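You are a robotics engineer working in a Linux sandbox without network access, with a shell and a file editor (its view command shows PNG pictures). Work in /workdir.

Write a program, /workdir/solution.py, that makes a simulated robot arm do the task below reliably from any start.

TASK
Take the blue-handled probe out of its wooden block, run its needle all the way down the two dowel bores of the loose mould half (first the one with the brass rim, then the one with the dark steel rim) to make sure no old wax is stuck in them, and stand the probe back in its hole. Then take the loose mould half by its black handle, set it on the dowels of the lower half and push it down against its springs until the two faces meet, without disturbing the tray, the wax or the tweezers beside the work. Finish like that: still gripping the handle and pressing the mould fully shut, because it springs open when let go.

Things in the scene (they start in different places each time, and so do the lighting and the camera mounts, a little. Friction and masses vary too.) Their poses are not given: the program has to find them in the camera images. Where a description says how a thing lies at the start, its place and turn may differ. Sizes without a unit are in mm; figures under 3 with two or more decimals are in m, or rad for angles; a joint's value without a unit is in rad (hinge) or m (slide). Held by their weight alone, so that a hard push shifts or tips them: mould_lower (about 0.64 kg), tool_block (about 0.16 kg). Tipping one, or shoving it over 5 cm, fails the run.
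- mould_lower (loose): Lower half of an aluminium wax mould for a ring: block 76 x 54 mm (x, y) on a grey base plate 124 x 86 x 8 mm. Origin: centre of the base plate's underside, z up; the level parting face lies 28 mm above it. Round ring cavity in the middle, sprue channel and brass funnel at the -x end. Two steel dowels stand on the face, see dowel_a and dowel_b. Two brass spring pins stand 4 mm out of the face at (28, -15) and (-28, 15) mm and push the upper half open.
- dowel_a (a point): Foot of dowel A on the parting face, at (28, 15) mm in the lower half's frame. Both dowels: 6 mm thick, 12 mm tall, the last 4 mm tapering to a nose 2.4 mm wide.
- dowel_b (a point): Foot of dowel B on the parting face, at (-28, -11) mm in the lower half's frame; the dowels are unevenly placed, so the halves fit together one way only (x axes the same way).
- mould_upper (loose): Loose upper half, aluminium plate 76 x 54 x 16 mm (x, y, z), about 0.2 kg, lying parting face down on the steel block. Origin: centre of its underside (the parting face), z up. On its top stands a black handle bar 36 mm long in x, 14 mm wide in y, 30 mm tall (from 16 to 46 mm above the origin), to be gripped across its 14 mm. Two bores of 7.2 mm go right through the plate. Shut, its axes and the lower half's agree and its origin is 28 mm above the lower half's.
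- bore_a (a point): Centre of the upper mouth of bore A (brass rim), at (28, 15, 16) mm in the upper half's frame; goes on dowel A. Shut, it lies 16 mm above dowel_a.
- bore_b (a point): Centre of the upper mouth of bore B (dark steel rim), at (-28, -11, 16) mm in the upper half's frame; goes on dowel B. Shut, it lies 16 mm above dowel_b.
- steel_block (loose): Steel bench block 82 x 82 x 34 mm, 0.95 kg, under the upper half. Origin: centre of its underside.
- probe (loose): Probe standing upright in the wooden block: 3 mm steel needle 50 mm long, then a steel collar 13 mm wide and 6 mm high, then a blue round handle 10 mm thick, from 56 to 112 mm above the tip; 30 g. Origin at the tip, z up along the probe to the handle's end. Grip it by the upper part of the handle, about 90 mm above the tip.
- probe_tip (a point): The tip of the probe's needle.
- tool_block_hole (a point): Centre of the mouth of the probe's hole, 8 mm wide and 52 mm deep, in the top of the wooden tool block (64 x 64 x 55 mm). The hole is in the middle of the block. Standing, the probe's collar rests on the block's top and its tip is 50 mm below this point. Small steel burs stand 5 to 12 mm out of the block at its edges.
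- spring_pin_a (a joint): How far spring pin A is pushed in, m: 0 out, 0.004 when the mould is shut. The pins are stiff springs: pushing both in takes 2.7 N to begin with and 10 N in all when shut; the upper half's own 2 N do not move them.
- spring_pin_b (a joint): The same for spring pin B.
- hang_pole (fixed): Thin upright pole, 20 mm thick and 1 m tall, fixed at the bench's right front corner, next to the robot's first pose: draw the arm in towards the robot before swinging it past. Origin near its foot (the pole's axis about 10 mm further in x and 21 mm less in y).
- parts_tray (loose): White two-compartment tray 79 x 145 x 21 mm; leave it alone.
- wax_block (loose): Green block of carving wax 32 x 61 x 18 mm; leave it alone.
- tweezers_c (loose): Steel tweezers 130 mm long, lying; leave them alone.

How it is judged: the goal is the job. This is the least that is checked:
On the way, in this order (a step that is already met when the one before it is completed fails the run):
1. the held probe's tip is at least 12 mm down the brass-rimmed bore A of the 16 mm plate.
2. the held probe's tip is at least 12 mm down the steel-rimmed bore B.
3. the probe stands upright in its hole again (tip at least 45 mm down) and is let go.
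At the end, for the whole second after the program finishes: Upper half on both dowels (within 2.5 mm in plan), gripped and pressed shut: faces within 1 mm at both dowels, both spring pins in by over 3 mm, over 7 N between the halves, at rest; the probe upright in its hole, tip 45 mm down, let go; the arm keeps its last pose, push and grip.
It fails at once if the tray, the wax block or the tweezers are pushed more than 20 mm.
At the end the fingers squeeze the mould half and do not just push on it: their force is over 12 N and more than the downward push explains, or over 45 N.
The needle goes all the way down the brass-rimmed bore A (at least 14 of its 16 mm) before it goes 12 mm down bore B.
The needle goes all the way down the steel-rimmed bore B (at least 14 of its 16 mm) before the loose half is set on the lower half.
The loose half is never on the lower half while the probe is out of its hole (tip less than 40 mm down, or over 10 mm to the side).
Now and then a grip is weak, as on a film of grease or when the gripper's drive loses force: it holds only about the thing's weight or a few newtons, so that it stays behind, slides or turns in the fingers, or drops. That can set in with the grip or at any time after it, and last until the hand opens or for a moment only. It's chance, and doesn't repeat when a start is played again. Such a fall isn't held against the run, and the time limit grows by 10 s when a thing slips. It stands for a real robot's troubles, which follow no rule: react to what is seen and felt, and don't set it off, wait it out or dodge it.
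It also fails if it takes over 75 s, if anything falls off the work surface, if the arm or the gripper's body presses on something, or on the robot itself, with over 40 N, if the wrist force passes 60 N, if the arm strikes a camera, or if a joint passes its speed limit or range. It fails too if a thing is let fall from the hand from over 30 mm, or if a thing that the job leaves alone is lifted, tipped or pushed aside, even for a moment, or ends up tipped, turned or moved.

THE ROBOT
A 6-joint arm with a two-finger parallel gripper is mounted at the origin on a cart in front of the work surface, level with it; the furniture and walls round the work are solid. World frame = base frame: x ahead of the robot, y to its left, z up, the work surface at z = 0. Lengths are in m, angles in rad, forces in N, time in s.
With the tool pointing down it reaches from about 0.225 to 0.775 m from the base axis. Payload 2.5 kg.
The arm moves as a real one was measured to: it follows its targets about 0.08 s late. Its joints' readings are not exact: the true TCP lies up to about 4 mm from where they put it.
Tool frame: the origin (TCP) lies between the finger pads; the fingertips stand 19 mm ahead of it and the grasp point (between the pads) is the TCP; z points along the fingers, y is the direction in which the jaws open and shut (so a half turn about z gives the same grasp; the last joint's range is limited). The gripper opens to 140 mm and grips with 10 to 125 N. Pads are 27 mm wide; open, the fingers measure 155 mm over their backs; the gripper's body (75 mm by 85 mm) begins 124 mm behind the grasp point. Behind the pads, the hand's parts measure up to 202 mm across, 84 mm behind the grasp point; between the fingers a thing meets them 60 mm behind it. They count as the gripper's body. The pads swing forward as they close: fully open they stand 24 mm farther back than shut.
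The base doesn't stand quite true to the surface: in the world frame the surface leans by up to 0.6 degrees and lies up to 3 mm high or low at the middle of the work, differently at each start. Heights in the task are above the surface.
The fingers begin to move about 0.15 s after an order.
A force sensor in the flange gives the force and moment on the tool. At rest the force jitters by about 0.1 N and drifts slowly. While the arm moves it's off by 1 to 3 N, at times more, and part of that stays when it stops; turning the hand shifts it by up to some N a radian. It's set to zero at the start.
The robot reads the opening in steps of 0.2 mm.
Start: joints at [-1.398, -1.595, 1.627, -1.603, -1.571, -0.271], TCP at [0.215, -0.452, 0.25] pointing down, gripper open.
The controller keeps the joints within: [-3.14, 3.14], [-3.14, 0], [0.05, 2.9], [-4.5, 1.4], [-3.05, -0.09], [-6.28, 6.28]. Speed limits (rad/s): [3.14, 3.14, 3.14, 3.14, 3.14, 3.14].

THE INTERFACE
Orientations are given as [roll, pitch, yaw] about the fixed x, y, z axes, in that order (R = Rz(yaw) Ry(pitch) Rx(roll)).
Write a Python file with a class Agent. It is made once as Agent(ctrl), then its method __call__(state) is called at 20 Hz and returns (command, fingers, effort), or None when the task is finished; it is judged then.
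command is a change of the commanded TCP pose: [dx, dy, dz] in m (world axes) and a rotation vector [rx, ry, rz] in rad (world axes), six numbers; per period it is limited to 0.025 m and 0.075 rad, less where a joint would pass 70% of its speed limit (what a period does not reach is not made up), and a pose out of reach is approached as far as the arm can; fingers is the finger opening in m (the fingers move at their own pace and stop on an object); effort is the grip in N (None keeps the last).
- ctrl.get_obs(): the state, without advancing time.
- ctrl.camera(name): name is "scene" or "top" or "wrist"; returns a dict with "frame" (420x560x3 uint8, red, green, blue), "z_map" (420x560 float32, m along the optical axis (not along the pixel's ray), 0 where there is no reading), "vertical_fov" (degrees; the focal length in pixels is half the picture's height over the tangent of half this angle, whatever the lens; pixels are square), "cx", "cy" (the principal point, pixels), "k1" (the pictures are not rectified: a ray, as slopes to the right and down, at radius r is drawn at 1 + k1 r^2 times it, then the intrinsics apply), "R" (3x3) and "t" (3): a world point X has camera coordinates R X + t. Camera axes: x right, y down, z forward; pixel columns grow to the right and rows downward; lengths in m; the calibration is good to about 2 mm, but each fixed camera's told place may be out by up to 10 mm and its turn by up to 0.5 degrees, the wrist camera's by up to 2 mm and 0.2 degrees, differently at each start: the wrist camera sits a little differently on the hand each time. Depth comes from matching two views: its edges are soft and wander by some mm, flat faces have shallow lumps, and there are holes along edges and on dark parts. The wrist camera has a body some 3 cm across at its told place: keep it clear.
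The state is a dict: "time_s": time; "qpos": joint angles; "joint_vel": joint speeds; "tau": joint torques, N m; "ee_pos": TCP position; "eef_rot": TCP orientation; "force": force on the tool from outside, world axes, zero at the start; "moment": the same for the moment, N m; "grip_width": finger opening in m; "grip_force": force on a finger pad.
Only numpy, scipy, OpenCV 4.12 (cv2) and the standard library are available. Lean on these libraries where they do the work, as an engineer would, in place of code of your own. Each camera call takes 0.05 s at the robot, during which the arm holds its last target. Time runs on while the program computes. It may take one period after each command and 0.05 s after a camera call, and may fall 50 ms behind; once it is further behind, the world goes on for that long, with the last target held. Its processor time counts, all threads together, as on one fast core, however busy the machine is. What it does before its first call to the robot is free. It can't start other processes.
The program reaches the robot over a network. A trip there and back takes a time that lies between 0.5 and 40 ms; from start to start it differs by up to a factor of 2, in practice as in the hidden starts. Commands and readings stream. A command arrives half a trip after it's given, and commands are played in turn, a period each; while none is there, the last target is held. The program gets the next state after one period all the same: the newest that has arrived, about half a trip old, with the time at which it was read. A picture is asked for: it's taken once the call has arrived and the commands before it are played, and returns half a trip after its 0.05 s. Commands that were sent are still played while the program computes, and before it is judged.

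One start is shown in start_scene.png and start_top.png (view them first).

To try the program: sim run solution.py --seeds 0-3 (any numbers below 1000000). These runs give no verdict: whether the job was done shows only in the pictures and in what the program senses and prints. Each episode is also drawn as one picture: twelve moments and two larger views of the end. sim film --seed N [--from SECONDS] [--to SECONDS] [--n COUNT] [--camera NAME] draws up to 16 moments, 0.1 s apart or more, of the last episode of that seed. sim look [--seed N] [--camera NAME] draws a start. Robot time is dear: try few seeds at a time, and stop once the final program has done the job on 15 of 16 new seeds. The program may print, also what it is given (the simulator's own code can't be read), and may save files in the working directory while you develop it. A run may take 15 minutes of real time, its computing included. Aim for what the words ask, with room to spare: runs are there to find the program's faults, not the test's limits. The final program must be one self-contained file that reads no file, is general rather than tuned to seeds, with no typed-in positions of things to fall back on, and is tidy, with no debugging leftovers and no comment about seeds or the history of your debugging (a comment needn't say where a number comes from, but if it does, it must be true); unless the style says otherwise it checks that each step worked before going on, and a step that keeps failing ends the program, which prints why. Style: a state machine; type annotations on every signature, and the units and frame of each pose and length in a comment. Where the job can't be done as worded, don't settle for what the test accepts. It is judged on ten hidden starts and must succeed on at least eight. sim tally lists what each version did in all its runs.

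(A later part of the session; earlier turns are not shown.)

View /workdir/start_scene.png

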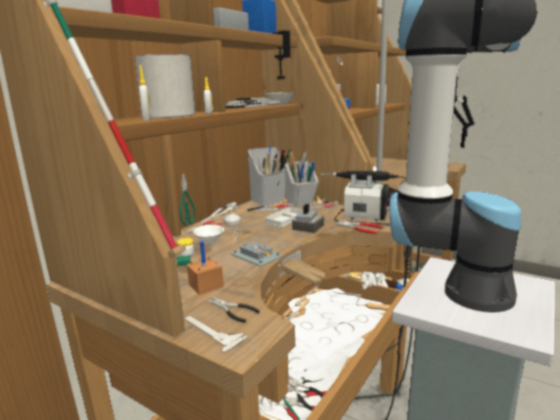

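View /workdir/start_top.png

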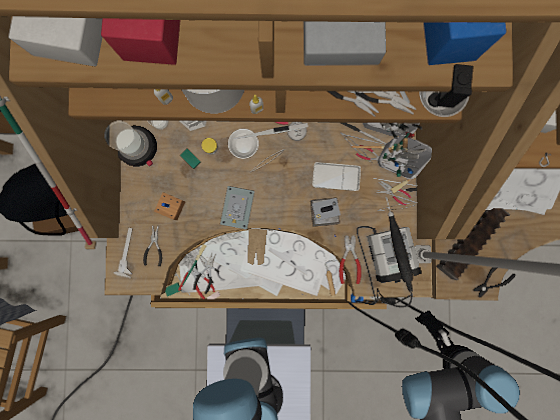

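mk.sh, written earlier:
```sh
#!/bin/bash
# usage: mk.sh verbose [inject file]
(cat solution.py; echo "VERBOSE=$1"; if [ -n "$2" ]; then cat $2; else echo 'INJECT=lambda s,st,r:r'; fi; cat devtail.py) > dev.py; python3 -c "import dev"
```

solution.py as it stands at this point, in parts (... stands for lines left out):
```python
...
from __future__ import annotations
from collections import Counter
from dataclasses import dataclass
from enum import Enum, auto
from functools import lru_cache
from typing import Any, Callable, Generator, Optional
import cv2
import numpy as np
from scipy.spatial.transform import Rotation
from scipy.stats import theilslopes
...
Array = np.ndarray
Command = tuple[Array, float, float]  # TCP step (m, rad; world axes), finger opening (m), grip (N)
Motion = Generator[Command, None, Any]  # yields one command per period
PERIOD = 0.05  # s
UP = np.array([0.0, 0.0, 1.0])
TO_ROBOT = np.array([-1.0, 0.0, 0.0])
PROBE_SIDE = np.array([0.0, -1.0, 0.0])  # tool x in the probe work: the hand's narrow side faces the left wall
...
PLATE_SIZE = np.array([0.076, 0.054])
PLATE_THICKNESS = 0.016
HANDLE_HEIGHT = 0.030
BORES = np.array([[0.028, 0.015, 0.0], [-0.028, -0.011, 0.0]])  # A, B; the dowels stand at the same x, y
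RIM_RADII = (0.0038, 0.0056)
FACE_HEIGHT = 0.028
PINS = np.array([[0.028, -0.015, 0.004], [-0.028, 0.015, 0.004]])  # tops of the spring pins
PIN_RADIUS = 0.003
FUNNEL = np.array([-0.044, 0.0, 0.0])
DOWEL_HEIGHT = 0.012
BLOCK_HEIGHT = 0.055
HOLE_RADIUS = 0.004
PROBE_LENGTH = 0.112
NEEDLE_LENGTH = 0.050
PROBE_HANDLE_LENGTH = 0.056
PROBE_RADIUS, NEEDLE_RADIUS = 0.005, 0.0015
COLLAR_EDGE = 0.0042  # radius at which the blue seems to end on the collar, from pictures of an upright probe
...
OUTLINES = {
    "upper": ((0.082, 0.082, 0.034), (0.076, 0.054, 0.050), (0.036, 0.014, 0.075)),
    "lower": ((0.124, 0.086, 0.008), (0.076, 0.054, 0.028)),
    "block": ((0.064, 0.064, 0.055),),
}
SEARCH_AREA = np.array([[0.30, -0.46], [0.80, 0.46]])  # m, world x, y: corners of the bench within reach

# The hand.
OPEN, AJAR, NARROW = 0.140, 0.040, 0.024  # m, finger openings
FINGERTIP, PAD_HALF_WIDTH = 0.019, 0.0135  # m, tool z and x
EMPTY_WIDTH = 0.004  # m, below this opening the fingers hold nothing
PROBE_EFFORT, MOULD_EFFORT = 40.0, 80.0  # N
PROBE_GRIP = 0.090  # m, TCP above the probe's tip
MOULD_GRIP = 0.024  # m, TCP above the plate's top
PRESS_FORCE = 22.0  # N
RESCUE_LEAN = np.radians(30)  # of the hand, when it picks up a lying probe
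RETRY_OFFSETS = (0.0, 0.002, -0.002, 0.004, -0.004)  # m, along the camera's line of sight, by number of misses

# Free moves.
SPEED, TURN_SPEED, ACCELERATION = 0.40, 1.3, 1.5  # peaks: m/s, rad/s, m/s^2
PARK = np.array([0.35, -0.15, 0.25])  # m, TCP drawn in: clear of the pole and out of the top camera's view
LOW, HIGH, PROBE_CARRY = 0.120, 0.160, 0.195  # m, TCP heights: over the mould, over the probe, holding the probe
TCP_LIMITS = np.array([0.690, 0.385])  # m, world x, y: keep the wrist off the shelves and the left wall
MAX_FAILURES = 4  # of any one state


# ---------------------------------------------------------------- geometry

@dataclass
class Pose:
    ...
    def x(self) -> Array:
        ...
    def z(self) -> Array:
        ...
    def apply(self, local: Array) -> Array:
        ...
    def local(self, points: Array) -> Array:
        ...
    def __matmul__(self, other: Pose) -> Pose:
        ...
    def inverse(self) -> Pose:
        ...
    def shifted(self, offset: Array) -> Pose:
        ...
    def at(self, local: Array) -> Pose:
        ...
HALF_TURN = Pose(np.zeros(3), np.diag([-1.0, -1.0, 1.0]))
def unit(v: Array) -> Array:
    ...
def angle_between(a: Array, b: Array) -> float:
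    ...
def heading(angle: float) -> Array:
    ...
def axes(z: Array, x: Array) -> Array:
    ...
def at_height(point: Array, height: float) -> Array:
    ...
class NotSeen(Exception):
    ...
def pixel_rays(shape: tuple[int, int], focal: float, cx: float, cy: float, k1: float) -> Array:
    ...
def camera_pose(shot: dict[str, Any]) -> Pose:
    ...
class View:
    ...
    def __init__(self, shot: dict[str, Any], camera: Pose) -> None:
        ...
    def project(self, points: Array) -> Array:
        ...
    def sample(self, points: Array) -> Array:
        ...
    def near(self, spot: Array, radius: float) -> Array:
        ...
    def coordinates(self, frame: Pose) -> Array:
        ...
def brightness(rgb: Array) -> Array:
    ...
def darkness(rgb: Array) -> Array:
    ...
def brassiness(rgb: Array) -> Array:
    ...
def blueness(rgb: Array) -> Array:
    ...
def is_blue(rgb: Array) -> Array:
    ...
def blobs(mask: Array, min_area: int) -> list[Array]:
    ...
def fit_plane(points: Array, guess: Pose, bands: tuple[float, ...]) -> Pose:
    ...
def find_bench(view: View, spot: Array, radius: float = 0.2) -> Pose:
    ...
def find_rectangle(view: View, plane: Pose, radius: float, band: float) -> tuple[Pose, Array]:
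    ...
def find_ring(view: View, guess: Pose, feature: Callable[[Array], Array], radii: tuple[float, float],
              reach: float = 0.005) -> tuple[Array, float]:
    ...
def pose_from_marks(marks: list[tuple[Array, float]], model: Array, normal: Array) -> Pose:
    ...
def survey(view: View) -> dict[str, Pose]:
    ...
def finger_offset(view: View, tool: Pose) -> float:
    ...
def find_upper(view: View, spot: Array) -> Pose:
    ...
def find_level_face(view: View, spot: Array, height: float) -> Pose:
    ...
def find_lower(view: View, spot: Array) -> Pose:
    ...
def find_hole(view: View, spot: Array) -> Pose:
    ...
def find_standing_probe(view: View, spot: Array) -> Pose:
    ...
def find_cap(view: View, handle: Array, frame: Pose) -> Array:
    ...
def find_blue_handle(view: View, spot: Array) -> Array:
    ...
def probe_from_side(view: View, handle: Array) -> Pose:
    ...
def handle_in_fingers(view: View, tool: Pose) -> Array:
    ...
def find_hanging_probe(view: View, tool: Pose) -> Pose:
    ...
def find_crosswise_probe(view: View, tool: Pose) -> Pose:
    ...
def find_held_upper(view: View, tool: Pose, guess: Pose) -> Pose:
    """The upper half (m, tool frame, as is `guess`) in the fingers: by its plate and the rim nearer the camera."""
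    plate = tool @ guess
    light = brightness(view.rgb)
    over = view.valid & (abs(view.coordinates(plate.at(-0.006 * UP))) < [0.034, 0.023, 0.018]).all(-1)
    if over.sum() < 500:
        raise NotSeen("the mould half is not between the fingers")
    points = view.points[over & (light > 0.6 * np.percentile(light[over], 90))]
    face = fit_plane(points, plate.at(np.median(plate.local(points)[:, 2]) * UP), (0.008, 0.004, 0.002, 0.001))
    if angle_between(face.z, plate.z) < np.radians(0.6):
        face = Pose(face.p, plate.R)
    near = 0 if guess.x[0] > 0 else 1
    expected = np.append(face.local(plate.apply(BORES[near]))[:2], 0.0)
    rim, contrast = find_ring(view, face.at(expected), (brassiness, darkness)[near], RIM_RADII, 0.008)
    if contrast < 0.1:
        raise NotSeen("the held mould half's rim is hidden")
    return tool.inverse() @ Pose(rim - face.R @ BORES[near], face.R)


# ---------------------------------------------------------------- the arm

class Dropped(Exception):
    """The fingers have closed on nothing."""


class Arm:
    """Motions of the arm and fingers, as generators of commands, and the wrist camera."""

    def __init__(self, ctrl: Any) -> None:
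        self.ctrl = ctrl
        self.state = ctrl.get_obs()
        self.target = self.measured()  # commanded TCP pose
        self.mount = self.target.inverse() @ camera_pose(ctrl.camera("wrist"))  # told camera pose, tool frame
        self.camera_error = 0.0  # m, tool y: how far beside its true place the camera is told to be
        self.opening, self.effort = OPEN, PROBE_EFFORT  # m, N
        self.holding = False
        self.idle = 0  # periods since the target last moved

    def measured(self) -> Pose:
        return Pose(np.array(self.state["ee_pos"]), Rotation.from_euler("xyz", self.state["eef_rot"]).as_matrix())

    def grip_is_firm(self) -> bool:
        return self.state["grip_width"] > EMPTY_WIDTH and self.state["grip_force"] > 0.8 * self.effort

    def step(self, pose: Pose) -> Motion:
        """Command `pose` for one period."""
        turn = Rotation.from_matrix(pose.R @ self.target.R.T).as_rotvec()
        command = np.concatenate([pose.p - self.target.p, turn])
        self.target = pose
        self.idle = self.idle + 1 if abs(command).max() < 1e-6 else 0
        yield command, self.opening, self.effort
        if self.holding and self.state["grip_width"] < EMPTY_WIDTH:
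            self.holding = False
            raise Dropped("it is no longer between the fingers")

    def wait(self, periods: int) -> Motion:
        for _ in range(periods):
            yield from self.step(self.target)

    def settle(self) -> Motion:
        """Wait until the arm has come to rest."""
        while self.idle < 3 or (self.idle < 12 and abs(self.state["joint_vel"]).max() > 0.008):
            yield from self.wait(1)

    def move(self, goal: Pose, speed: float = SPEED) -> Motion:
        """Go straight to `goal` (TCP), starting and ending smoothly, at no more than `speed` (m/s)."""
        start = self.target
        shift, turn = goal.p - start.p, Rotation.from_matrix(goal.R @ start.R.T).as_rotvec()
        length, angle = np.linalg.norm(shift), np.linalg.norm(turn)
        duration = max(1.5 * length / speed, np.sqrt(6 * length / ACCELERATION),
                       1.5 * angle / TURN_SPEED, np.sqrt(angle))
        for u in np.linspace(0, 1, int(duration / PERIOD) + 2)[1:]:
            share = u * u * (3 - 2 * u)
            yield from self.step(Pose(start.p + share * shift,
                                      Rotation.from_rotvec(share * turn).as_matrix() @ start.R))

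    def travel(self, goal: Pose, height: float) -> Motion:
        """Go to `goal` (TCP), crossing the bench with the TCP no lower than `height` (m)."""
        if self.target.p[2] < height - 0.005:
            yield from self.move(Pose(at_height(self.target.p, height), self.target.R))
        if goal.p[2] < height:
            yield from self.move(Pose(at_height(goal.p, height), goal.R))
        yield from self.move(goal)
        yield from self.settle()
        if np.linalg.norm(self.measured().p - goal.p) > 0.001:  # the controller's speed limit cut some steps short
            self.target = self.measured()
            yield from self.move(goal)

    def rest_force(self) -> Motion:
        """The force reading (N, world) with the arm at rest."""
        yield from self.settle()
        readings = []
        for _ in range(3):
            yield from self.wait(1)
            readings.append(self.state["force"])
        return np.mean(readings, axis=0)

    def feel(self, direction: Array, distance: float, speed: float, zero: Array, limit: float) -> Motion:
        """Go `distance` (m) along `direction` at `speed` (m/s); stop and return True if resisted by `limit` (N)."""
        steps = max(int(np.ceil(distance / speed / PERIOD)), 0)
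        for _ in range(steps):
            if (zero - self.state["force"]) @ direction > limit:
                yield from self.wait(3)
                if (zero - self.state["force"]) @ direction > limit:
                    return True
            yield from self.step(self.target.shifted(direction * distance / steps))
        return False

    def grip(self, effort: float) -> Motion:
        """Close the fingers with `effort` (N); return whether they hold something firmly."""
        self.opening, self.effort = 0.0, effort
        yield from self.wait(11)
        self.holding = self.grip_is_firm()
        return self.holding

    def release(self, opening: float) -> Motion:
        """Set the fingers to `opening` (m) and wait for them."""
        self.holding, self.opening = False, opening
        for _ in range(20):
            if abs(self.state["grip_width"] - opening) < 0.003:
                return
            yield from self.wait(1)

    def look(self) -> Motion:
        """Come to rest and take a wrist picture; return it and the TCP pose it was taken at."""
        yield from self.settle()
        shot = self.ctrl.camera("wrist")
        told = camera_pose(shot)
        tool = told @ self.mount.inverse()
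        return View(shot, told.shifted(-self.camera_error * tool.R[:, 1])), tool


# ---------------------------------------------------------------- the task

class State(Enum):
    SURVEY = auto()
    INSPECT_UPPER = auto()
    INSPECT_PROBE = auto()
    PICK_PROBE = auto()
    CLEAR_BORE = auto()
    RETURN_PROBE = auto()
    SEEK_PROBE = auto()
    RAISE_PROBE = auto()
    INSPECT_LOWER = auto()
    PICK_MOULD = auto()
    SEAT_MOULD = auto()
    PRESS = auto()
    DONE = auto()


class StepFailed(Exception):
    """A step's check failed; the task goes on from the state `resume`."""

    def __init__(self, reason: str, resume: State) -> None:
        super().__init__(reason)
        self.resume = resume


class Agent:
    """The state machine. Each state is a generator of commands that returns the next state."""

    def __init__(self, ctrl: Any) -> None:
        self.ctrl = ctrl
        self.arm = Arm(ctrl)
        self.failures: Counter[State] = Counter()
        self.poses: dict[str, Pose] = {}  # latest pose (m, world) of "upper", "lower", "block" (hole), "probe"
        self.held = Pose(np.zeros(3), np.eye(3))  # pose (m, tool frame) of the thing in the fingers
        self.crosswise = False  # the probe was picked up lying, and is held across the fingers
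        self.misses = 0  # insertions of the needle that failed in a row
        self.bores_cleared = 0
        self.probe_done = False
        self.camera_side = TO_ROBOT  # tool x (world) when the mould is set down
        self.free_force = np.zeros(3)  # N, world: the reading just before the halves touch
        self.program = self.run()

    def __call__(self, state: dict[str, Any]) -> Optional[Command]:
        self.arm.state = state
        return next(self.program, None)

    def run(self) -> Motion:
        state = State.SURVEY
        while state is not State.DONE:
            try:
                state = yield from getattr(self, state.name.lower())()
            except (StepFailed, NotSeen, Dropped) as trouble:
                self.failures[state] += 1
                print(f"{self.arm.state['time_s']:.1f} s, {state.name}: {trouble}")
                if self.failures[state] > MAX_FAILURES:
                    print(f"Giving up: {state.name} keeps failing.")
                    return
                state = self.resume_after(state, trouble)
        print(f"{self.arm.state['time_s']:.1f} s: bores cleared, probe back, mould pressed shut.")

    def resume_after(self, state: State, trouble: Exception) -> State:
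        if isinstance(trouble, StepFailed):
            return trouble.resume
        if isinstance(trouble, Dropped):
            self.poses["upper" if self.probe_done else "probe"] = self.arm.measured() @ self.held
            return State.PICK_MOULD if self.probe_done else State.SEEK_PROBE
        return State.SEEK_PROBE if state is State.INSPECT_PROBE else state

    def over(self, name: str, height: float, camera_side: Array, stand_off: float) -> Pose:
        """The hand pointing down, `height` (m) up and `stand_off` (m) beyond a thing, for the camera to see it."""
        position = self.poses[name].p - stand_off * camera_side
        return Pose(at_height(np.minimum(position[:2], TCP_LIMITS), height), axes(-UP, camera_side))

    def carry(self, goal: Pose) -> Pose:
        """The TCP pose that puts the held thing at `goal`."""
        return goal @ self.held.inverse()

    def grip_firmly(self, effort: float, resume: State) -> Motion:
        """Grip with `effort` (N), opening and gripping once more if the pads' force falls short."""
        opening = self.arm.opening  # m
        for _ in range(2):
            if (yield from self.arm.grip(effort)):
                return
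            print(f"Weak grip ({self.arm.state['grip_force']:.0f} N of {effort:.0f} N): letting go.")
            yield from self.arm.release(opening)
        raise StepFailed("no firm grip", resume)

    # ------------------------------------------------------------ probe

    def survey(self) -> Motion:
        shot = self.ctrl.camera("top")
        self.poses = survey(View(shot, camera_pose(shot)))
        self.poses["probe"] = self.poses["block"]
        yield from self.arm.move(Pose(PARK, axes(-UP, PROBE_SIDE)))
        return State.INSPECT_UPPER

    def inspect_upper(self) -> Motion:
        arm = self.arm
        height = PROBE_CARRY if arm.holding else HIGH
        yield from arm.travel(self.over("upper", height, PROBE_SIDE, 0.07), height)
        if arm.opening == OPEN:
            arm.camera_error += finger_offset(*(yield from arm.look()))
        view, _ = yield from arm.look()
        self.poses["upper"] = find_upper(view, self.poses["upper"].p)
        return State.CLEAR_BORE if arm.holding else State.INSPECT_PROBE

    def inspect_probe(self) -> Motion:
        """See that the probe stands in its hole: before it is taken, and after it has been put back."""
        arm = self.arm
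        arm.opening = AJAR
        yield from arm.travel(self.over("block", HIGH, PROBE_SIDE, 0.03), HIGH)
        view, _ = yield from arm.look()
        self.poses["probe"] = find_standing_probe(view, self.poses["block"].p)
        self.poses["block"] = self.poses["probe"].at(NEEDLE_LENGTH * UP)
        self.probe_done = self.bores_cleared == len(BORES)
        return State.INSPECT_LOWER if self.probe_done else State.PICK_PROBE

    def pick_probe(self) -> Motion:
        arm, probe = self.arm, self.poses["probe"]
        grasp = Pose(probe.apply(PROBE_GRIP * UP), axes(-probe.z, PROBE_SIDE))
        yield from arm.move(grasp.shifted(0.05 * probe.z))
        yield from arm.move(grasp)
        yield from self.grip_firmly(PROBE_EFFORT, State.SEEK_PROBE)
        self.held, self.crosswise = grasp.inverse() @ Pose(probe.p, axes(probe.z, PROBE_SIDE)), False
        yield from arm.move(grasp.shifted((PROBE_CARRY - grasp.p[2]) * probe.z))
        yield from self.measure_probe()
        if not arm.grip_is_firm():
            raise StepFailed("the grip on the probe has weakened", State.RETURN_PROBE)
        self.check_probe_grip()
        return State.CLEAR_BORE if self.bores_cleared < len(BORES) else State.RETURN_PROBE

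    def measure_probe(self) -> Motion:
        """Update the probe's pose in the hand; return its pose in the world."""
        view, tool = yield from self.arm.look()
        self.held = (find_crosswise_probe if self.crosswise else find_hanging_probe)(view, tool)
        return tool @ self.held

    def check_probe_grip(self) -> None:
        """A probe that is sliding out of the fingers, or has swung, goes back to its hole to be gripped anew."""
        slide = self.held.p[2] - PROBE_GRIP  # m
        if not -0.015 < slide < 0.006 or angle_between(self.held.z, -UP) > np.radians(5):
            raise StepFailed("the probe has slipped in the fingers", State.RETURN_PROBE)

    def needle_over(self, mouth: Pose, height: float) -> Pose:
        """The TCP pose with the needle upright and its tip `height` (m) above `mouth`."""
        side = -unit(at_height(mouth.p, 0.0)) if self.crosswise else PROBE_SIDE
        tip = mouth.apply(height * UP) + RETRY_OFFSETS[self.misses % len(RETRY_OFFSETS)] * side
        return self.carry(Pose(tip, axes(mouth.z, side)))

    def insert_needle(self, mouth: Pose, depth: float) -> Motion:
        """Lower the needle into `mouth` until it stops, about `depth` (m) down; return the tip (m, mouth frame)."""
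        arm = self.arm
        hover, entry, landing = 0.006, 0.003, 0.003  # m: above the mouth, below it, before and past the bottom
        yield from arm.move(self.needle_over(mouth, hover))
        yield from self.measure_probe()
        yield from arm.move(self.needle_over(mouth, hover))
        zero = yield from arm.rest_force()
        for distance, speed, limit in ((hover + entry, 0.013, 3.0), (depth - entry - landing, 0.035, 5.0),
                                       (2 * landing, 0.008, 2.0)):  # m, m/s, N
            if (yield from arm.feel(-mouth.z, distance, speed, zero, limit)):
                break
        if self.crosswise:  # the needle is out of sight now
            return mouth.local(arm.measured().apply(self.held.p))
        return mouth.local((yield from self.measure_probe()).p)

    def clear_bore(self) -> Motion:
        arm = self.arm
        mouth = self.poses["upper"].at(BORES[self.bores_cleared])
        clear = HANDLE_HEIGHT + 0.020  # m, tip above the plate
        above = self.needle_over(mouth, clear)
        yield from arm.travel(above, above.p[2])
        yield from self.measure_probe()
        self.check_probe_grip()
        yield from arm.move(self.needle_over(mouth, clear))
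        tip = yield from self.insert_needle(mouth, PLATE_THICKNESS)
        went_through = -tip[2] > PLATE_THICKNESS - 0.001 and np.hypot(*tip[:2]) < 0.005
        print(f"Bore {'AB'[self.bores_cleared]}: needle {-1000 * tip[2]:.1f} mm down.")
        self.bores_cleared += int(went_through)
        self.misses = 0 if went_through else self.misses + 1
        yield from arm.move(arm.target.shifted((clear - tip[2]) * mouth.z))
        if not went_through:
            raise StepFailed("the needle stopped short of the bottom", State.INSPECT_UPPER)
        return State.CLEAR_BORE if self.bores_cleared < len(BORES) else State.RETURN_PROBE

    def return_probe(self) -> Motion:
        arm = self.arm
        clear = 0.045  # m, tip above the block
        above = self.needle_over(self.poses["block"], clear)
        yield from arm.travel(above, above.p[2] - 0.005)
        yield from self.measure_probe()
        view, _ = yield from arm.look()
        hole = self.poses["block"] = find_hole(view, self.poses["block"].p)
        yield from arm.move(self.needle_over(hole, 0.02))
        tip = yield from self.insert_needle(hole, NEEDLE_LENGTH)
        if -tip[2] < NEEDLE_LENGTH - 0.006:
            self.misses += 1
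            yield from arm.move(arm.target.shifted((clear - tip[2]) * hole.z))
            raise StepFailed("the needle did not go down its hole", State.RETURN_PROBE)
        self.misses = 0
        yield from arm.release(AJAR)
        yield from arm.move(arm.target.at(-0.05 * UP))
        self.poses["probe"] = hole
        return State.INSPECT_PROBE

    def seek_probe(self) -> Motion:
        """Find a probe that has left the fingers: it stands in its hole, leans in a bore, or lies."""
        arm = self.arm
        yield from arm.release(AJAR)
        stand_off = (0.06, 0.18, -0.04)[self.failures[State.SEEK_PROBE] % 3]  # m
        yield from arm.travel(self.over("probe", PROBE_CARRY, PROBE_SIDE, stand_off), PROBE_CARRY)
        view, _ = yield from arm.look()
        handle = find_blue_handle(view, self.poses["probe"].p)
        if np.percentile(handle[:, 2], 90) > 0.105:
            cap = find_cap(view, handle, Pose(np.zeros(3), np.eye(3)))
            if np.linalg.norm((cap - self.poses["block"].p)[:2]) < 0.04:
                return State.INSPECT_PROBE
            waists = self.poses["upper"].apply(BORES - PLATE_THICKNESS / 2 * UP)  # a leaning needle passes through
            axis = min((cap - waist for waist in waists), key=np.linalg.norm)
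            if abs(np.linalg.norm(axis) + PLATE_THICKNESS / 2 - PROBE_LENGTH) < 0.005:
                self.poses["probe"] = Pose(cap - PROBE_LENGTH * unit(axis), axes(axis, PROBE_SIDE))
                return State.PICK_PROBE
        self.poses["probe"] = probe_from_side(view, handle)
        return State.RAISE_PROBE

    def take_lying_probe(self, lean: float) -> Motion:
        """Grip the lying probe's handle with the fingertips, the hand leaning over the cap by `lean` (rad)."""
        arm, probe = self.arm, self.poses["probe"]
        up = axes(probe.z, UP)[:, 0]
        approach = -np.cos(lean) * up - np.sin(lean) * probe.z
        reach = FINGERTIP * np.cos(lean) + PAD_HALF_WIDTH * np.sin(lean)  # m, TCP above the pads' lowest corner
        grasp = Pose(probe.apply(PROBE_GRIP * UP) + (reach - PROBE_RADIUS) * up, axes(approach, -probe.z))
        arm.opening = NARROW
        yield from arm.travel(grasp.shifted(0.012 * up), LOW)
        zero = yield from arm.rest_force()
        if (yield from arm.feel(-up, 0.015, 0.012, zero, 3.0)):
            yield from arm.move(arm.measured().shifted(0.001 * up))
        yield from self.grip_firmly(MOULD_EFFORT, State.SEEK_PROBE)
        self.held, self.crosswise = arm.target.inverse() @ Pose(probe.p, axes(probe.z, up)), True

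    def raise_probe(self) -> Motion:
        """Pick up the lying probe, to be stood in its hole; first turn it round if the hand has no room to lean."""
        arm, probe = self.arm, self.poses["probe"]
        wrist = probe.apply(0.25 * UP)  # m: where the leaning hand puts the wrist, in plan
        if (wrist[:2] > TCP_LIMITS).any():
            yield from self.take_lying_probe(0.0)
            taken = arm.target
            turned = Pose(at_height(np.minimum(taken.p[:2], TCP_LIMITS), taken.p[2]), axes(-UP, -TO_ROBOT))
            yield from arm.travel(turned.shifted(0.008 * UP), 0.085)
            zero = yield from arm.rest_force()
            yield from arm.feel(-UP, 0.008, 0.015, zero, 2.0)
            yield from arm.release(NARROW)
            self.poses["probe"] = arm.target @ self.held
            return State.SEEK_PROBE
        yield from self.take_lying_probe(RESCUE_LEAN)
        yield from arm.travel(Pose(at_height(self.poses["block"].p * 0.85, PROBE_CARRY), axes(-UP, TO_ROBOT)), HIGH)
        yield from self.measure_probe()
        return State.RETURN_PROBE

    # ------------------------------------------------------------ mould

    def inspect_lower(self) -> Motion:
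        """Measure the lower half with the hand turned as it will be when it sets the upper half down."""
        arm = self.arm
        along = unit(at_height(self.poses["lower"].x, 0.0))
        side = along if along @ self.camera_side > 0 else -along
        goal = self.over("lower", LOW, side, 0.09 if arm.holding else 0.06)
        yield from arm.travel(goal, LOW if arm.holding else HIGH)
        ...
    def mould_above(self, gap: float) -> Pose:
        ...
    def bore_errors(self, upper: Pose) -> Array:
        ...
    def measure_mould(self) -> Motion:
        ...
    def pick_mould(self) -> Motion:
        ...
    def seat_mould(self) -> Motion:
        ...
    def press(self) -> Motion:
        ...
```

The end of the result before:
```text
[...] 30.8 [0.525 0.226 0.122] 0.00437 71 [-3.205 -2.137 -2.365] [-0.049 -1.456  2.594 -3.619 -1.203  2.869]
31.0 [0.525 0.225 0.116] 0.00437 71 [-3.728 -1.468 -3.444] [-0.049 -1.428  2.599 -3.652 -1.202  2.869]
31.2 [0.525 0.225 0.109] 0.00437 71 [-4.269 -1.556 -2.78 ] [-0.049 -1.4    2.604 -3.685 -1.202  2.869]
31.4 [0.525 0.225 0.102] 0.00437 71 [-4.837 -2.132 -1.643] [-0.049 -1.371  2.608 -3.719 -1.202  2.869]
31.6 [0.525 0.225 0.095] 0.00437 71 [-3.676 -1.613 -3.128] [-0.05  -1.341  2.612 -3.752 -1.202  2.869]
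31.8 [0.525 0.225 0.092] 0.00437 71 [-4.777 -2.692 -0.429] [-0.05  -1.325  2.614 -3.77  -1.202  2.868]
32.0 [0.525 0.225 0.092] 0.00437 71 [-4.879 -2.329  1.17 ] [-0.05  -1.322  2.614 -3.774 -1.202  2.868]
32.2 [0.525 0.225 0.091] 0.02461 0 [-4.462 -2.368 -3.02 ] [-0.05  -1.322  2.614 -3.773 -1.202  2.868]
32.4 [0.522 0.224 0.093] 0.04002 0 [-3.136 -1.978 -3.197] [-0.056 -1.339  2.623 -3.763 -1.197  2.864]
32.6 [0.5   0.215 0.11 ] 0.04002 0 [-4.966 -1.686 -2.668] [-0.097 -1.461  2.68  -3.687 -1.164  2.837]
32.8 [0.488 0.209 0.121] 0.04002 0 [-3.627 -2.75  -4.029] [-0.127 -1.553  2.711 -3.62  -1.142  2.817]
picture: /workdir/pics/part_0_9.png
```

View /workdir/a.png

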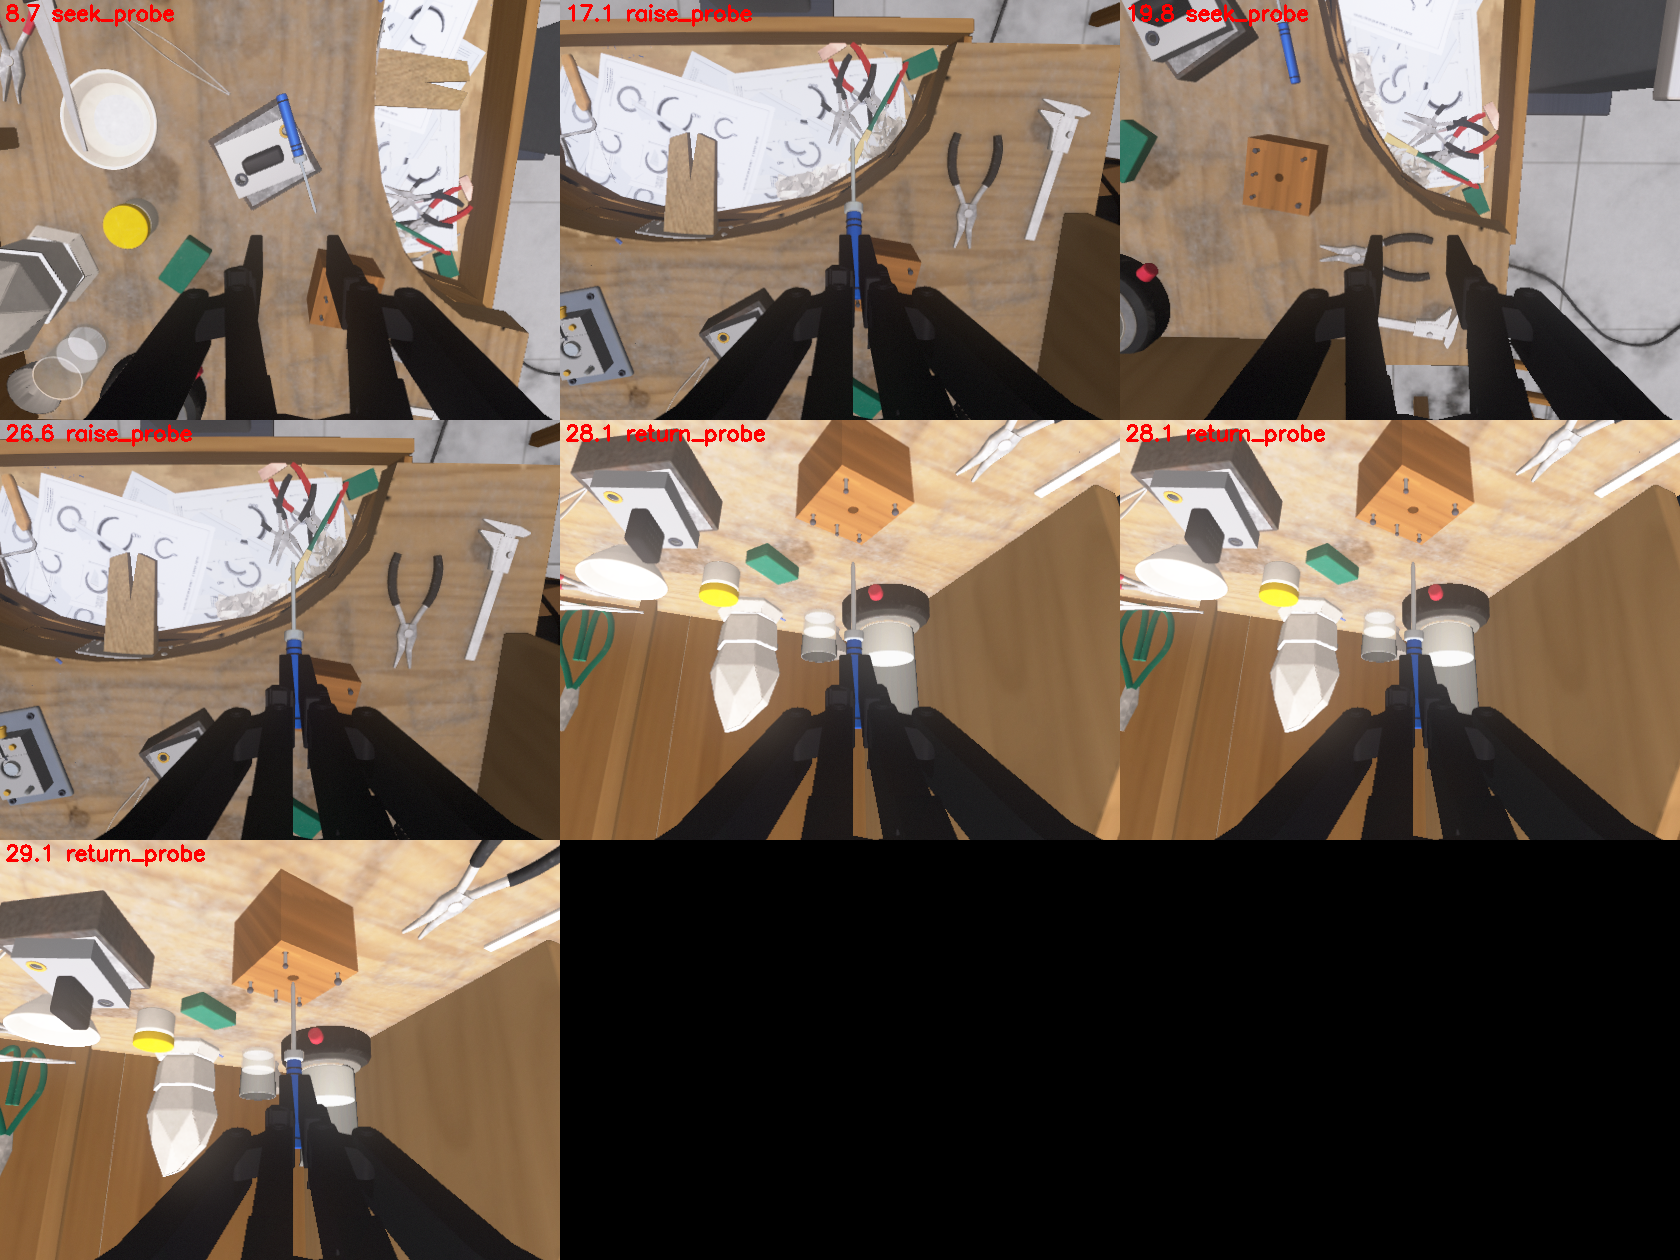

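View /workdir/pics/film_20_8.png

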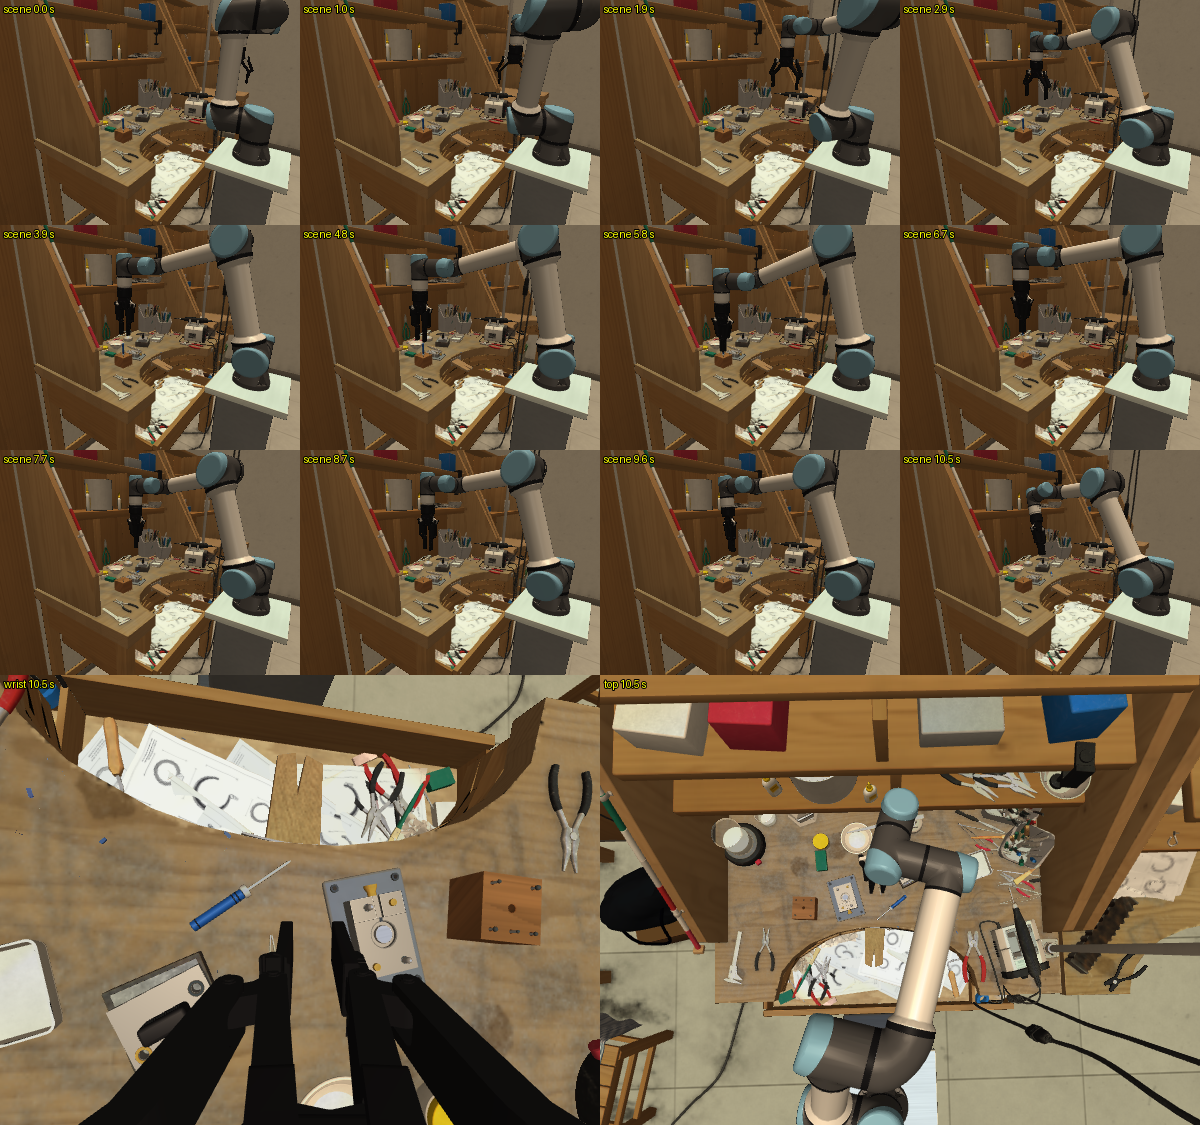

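```bash
cd /workdir; cat > ed.py <<'E'
s=open('solution.py').read()
def rep(a,b):
    global s
    assert s.count(a)==1,(s.count(a),a); s=s.replace(a,b)
def between(a,b,new):
    global s
    i=s.index(a);j=s.index(b,i); s=s[:i]+new+s[j:]
def save(): open('solution.py','w').write(s)
E
python3 - <<'E'
from ed import *
rep("PROBE_EFFORT, MOULD_EFFORT = 40.0, 80.0  # N","PROBE_EFFORT, FINGERTIP_EFFORT, MOULD_EFFORT = 40.0, 25.0, 80.0  # N")
rep("RESCUE_LEAN = np.radians(30)","RESCUE_LEAN = np.radians(26)")
rep("MAX_FAILURES = 4","TURN_LIMITS = np.array([0.640, 0.330])  # m, world x, y: within these the camera can swing all the way round\nWRIST_LIMIT = 5.7  # rad, of the last joint\nMAX_FAILURES = 4")
rep("""        length, angle = np.linalg.norm(shift), np.linalg.norm(turn)
""","""        if np.linalg.norm(turn) > 0.5 and abs(self.state["qpos"][5] + turn @ start.z) > WRIST_LIMIT:
            turn -= 2 * np.pi * unit(turn)  # the long way round
        length, angle = np.linalg.norm(shift), np.linalg.norm(turn)
""")
between("    def take_lying_probe","    # ------------------------------------------------------------ mould",'''    def take_lying_probe(self, lean: float) -> Motion:
        """Lift the lying probe by its handle in the fingertips, the hand leaning over the cap by `lean` (rad)."""
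        arm, probe = self.arm, self.poses["probe"]
        up = axes(probe.z, UP)[:, 0]
        approach = -np.cos(lean) * up - np.sin(lean) * probe.z
        reach = FINGERTIP * np.cos(lean) + PAD_HALF_WIDTH * np.sin(lean)  # m, TCP above the pads' lowest corner
        grasp = Pose(probe.apply(PROBE_GRIP * UP) + (reach - PROBE_RADIUS) * up, axes(approach, -probe.z))
        unleaned = Pose(at_height(np.minimum(grasp.p[:2], TURN_LIMITS), LOW), axes(-UP, -probe.z))
        arm.opening = NARROW
        yield from arm.travel(unleaned.shifted((HIGH - LOW) * UP), HIGH)
        yield from arm.travel(grasp.shifted(0.008 * up), LOW)
        zero = yield from arm.rest_force()
        if (yield from arm.feel(-up, 0.013, 0.012, zero, 3.0)):
            yield from arm.move(arm.measured().shifted(0.0005 * up))
        yield from self.grip_firmly(FINGERTIP_EFFORT, State.SEEK_PROBE)
        self.held, self.crosswise = arm.target.inverse() @ Pose(probe.p, axes(probe.z, up)), True
        yield from arm.travel(unleaned, LOW)

    def raise_probe(self) -> Motion:
        """Pick up the lying probe, to be stood in its hole; first turn it round if the hand has no room to lean."""
        arm = self.arm
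        wrist = self.poses["probe"].apply(0.25 * UP)  # m: where, in plan, the leaning hand puts the wrist
        if (wrist[:2] > TCP_LIMITS).any():
            yield from self.take_lying_probe(0.0)
            place = at_height(arm.target.p, self.poses["probe"].apply(PROBE_GRIP * UP)[2] + FINGERTIP + 0.004)
            yield from arm.travel(Pose(place, axes(-UP, -TO_ROBOT)), LOW)
            zero = yield from arm.rest_force()
            yield from arm.feel(-UP, place[2] - FINGERTIP + 0.004, 0.02, zero, 2.0)
            yield from arm.release(NARROW)
            self.poses["probe"] = arm.target @ self.held
            return State.SEEK_PROBE
        yield from self.take_lying_probe(RESCUE_LEAN)
        beside_block = np.minimum((self.poses["block"].p - 0.06 * TO_ROBOT)[:2], TURN_LIMITS)
        yield from arm.travel(Pose(at_height(beside_block, HIGH), axes(-UP, TO_ROBOT)), LOW)
        yield from self.measure_probe()
        return State.RETURN_PROBE

''')
save()
E
python3 - <<'E'
import pickle,glob,numpy as np
np.set_printoptions(precision=2,suppress=True,linewidth=170)
D=pickle.load(open(glob.glob('d/run_-205*')[0],'rb'))
for t,s,p in D['log']:
    if 10.3<s['time_s']<11.3 or 14.3<s['time_s']<15.4: print(round(s['time_s'],2),p*1e3,s['ee_pos'][2]*1e3,s['force'],round(s['grip_force'],1))
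E
./mk.sh 1 inj1.py && sim run dev.py --seeds 8,10,11
```

```text
10.31 [582.63   6.35 132.73] 137.0050892585066 [ 0.81 -8.51  0.33] 39.4
10.36 [582.61   6.35 131.06] 135.33159758649057 [ 0.27 -7.83  0.15] 39.4
10.41 [582.59   6.34 129.4 ] 133.64814336360394 [ 0.   -8.4  -0.13] 39.4
10.46 [582.59   6.33 129.  ] 131.9864712955179 [ 0.82 -7.79 -0.13] 39.4
10.51 [582.59   6.33 128.6 ] 130.37003148231182 [ 0.93 -7.44 -0.37] 39.4
10.56 [582.58   6.33 128.2 ] 129.30716117802686 [ 0.93 -8.06 -0.09] 39.4
10.61 [582.58   6.33 127.8 ] 128.76037785868758 [ 0.7  -8.25 -0.  ] 39.4
10.66 [582.57   6.33 127.4 ] 128.3588611345589 [ 0.67 -8.24  0.5 ] 39.4
10.71 [582.57   6.32 127.  ] 127.98336817731284 [ 0.66 -8.43  0.29] 39.4
10.76 [582.56   6.32 126.6 ] 127.58539499079308 [ 0.03 -8.39  0.23] 39.4
10.81 [582.56   6.32 126.2 ] 127.19190639949011 [ 0.39 -8.12 -0.05] 39.4
10.86 [582.56   6.32 125.8 ] 126.79854210168159 [ 0.66 -8.08  0.37] 39.4
10.91 [582.55   6.31 125.4 ] 126.38608306908405 [ 0.22 -8.42  0.35] 39.4
10.96 [582.55   6.31 125.4 ] 126.0210502937642 [ 0.22 -8.08  1.87] 39.4
11.01 [582.55   6.31 125.4 ] 125.76428274882184 [-0.01 -7.79  3.5 ] 39.6
11.06 [582.55   6.31 125.4 ] 125.67485872272427 [-0.06 -7.83  3.84] 39.7
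11.11 [582.55   6.31 125.4 ] 125.67180878515762 [ 0.   -8.1   4.05] 39.7
11.16 [582.55   6.31 125.4 ] 125.67086019986745 [-0.25 -8.09  3.92] 39.7
11.21 [582.55   6.31 125.4 ] 125.6856178721549 [-0.1  -8.17  3.86] 39.7
11.26 [582.57   6.32 127.12] 125.68002327673186 [-0.15 -7.91  3.69] 39.7
14.35 [605.11  63.92 135.31] 138.92963416956056 [ 1.24 -7.99  0.44] 39.5
14.4 [605.09  63.91 133.64] 137.80070513891857 [ 0.74 -8.03  0.12] 39.5
14.45 [605.07  63.9  131.98] 136.25298997391585 [ 0.46 -7.17 -0.12] 39.5
14.5 [605.06  63.9  130.31] 134.58721692509394 [ 1.05 -8.3   0.1 ] 39.5
14.55 [605.04  63.89 128.64] 132.90358144286776 [ 0.75 -8.31  0.07] 39.5
14.6 [605.03  63.88 128.24] 131.2292018114746 [ 0.45 -7.87  0.05] 39.5
14.65 [605.03  63.88 127.84] 129.61069337689818 [ 1.08 -8.33 -0.06] 39.5
14.7 [605.03  63.88 127.44] 128.5410104186155 [ 1.42 -8.58  0.15] 39.5
14.75 [605.02  63.88 127.04] 128.00062918538543 [ 0.78 -8.34  0.2 ] 39.5
14.8 [605.02  63.88 126.64] 127.60780664002804 [ 1.07 -8.29  0.37] 39.5
14.85 [605.01  63.87 126.24] 127.22897718450554 [ 0.88 -8.24  0.45] 39.5
14.9 [605.01  63.87 125.84] 126.82699674239822 [ 0.67 -7.64  0.79] 39.5
14.95 [605.    63.87 125.44] 126.43784217345585 [ 0.92 -8.29  0.28] 39.5
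15.0 [605.    63.87 125.44] 126.05662284065583 [ 0.73 -8.1   1.96] 39.6
15.05 [605.    63.87 125.44] 125.81297715893461 [ 0.78 -8.42  3.5 ] 39.6
15.1 [605.    63.87 125.44] 125.72233024346043 [ 0.74 -7.92  3.88] 39.6
15.15 [605.    63.87 125.44] 125.7197401671122 [ 0.75 -8.1   3.88] 39.6
15.2 [605.    63.87 125.44] 125.72501471501683 [ 0.91 -7.77  3.82] 39.6
15.25 [605.    63.87 125.44] 125.72613738400418 [ 0.75 -8.22  3.82] 39.6
15.3 [605.02  63.88 127.15] 125.72613738400418 [ 0.55 -7.95  3.8 ] 39.6
seed 8: stopped at 75.00 s: out of time (75.0 s, 0.13 s of it while the program computed)
  peaks (forces smoothed over 0.04 s; joint_speed as a share of its limit): {'wrist_N': 17.39, 'joint_speed': 0.65}
  printed:
    Weak grip (21 N of 40 N): letting go.
        7.6 find_hanging_probe ('[-0.63  0.   90.14]', '[0.25 0.  ]')
        grip clear_bore 8.14 0.0 0.015870000000000002
    8.4 s, CLEAR_BORE: it is no longer between the fingers
        grip seek_probe 8.49 0.0 0.0
        9.5 probe_from_side ('[585.19  35.46  14.1 ]', '[ 25.55 -51.  ]')
        27.0 probe_from_side ('[717.59 -43.04   8.34]', '[-57.22  -1.93]')
        38.0 probe_from_side ('[565.45 206.01  90.24]', '[44.3   0.82]')
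        38.0 find_crosswise_probe ('[70.63  0.   59.41]', '[-50.29   0.  ]')
        39.9 probe_from_side ('[580.81 210.66  97.34]', '[-8.63 -2.15]')
        39.9 find_crosswise_probe ('[73.05  0.   61.25]', '[-50.09   0.  ]')
        39.9 find_hole ('[568.11 206.97  52.94]', '[ 0.55 -0.04]')
        40.8 probe_from_side ('[576.18 208.36  62.4 ]', '[-5.4  -0.76]')
        40.8 find_crosswise_probe ('[70.73  0.   59.54]', '[-50.3   0. ]')
        49.4 find_hanging_probe ('[-0.61  0.   90.15]', '[0.2 0. ]')
        50.9 find_hanging_probe ('[-0.51  0.   90.09]', '[0.15 0.  ]')
        51.6 find_hanging_probe ('[-0.61  0.   90.16]', '[0.2 0. ]')
        52.8 find_hanging_probe ('[-0.94  0.   90.1 ]', '[0.4 0. ]')
    Bore A: needle 1.0 mm down.
    53.4 s, CLEAR_BORE: the needle stopped short of the bottom
        55.2 find_hanging_probe ('[-0.61  0.   90.27]', '[0.2 0. ]')
        56.0 find_hanging_probe ('[-0.52  0.   90.08]', '[0.15 0.  ]')
        58.1 find_hanging_probe ('[-0.79  0.   90.24]', '[0.25 0.  ]')
    Bore A: needle 16.7 mm down.
        59.5 find_hanging_probe ('[-0.6   0.   90.14]', '[0.2 0. ]')
        60.2 find_hanging_probe ('[-0.61  0.   90.01]', '[0.25 0.  ]')
        62.3 find_hanging_probe ('[-0.84  0.   90.03]', '[0.35 0.  ]')
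    Bore B: needle 16.9 mm down.
        64.3 find_hanging_probe ('[-0.58  0.   90.1 ]', '[0.2 0. ]')
        64.3 find_hole ('[567.77 206.61  53.28]', '[0.51 0.3 ]')
        65.2 find_hanging_probe ('[-0.6  0.  90. ]', '[0.25 0.  ]')
        68.2 find_hanging_probe ('[-0.85  0.   90.18]', '[0.3 0. ]')
     survey@0.1 inspect_upper@1.4 inspect_probe@3.0 pick_probe@4.4 clear_bore@7.6 seek_probe@8.4 raise_probe@9.5 seek_probe@23.9 raise_probe@27.0 return_probe@38.0 inspect_probe@44.6 pick_probe@47.0 clear_bore@49.4 inspect_upper@53.4 clear_bore@54.4 clear_bore@58.7 return_probe@63.0 inspect_probe@69.0 inspect_lower@69.8 pick_mould@72.2
    d/run_89_27222.pkl
seed 10: stopped at 75.00 s: out of time (75.0 s)
  peaks (forces smoothed over 0.04 s; joint_speed as a share of its limit): {'wrist_N': 30.4, 'joint_speed': 0.68}
  printed:
        6.6 find_hanging_probe ('[-0.99  0.   89.99]', '[0.5 0. ]')
        grip clear_bore 7.17 0.0 0.015870000000000002
    7.5 s, CLEAR_BORE: it is no longer between the fingers
        grip seek_probe 7.53 0.0 0.0
        8.6 probe_from_side ('[597.16 227.68   6.67]', '[ 27.88 -50.04]')
        25.5 probe_from_side ('[728.49 149.59  27.47]', '[-56.01  -0.55]')
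        36.7 probe_from_side ('[555.85 279.85 100.15]', '[48.8   1.18]')
        36.7 find_crosswise_probe ('[72.09  0.   54.73]', '[-51.18   0.  ]')
        38.7 probe_from_side ('[574.77 284.9  101.31]', '[-6.77 -2.42]')
        38.7 find_crosswise_probe ('[72.39  0.   54.3 ]', '[-51.28   0.  ]')
        38.7 find_hole ('[566.56 281.32  56.12]', '[ 0.67 -0.04]')
        39.6 probe_from_side ('[573.1  283.34  62.68]', '[-4.29 -1.52]')
        39.6 find_crosswise_probe ('[72.12  0.   54.33]', '[-51.24   0.  ]')
        48.0 find_hanging_probe ('[-0.94  0.   90.03]', '[0.35 0.  ]')
        49.7 find_hanging_probe ('[-0.95  0.   89.95]', '[0.4 0. ]')
        50.5 find_hanging_probe ('[-0.93  0.   90.04]', '[0.35 0.  ]')
        52.6 find_hanging_probe ('[-1.33  0.   90.  ]', '[0.55 0.  ]')
    Bore A: needle 16.6 mm down.
        53.9 find_hanging_probe ('[-0.88  0.   89.94]', '[0.35 0.  ]')
        54.7 find_hanging_probe ('[-0.97  0.   90.16]', '[0.35 0.  ]')
        56.8 find_hanging_probe ('[-1.39  0.   89.92]', '[0.6 0. ]')
    Bore B: needle 16.8 mm down.
        59.0 find_hanging_probe ('[-1.07  0.   89.96]', '[0.45 0.  ]')
        59.0 find_hole ('[564.88 281.17  54.91]', '[0.45 0.07]')
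        59.9 find_hanging_probe ('[-1.02  0.   90.06]', '[0.4 0. ]')
        62.9 find_hanging_probe ('[-0.94  0.   90.  ]', '[0.35 0.  ]')
        71.1 find_held_upper ('[ 0.57  0.21 24.19]', '[0. 0.]')
        72.7 find_held_upper ('[ 0.47  0.31 24.19]', '[0. 0.]')
        73.2 find_held_upper ('[ 0.55  0.3  24.17]', '[0. 0.]')
     survey@0.1 inspect_upper@1.4 inspect_probe@2.7 pick_probe@4.2 clear_bore@6.6 seek_probe@7.5 raise_probe@8.6 seek_probe@22.3 raise_probe@25.5 return_probe@36.7 inspect_probe@43.3 pick_probe@45.7 clear_bore@48.0 clear_bore@53.2 return_probe@57.4 inspect_probe@63.7 inspect_lower@64.5 pick_mould@67.0 seat_mould@71.1
    d/run_77_27233.pkl
        74.9 find_held_upper ('[ 0.47  0.34 24.13]', '[0. 0.]')
seed 11: ran (14.09 s, 0.14 s of it while the program computed)
  peaks (forces smoothed over 0.04 s; joint_speed as a share of its limit): {'wrist_N': 1.92, 'joint_speed': 0.42}
  printed:
        6.7 find_hanging_probe ('[-0.86  0.   90.33]', '[0.35 0.  ]')
        grip clear_bore 7.22 0.0 0.015870000000000002
    7.5 s, CLEAR_BORE: it is no longer between the fingers
        grip seek_probe 7.58 0.0 0.0
    8.8 s, SEEK_PROBE: the probe is not in view
    9.7 s, SEEK_PROBE: the probe is not in view
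    10.9 s, SEEK_PROBE: the probe is not in view
    11.8 s, SEEK_PROBE: the probe is not in view
    12.7 s, SEEK_PROBE: the probe is not in view
    Giving up: SEEK_PROBE keeps failing.
     survey@0.1 inspect_upper@1.5 inspect_probe@3.3 pick_probe@4.3 clear_bore@6.7 seek_probe@7.5 seek_probe@8.8 seek_probe@9.7 seek_probe@10.9 seek_probe@11.8
    d/run_-134_27084.pkl
seed 8 drawn, picture: /workdir/pics/film_23_8.png
seed 10 drawn, picture: /workdir/pics/film_23_10.png
seed 11 drawn, picture: /workdir/pics/film_23_11.png
3 run
```

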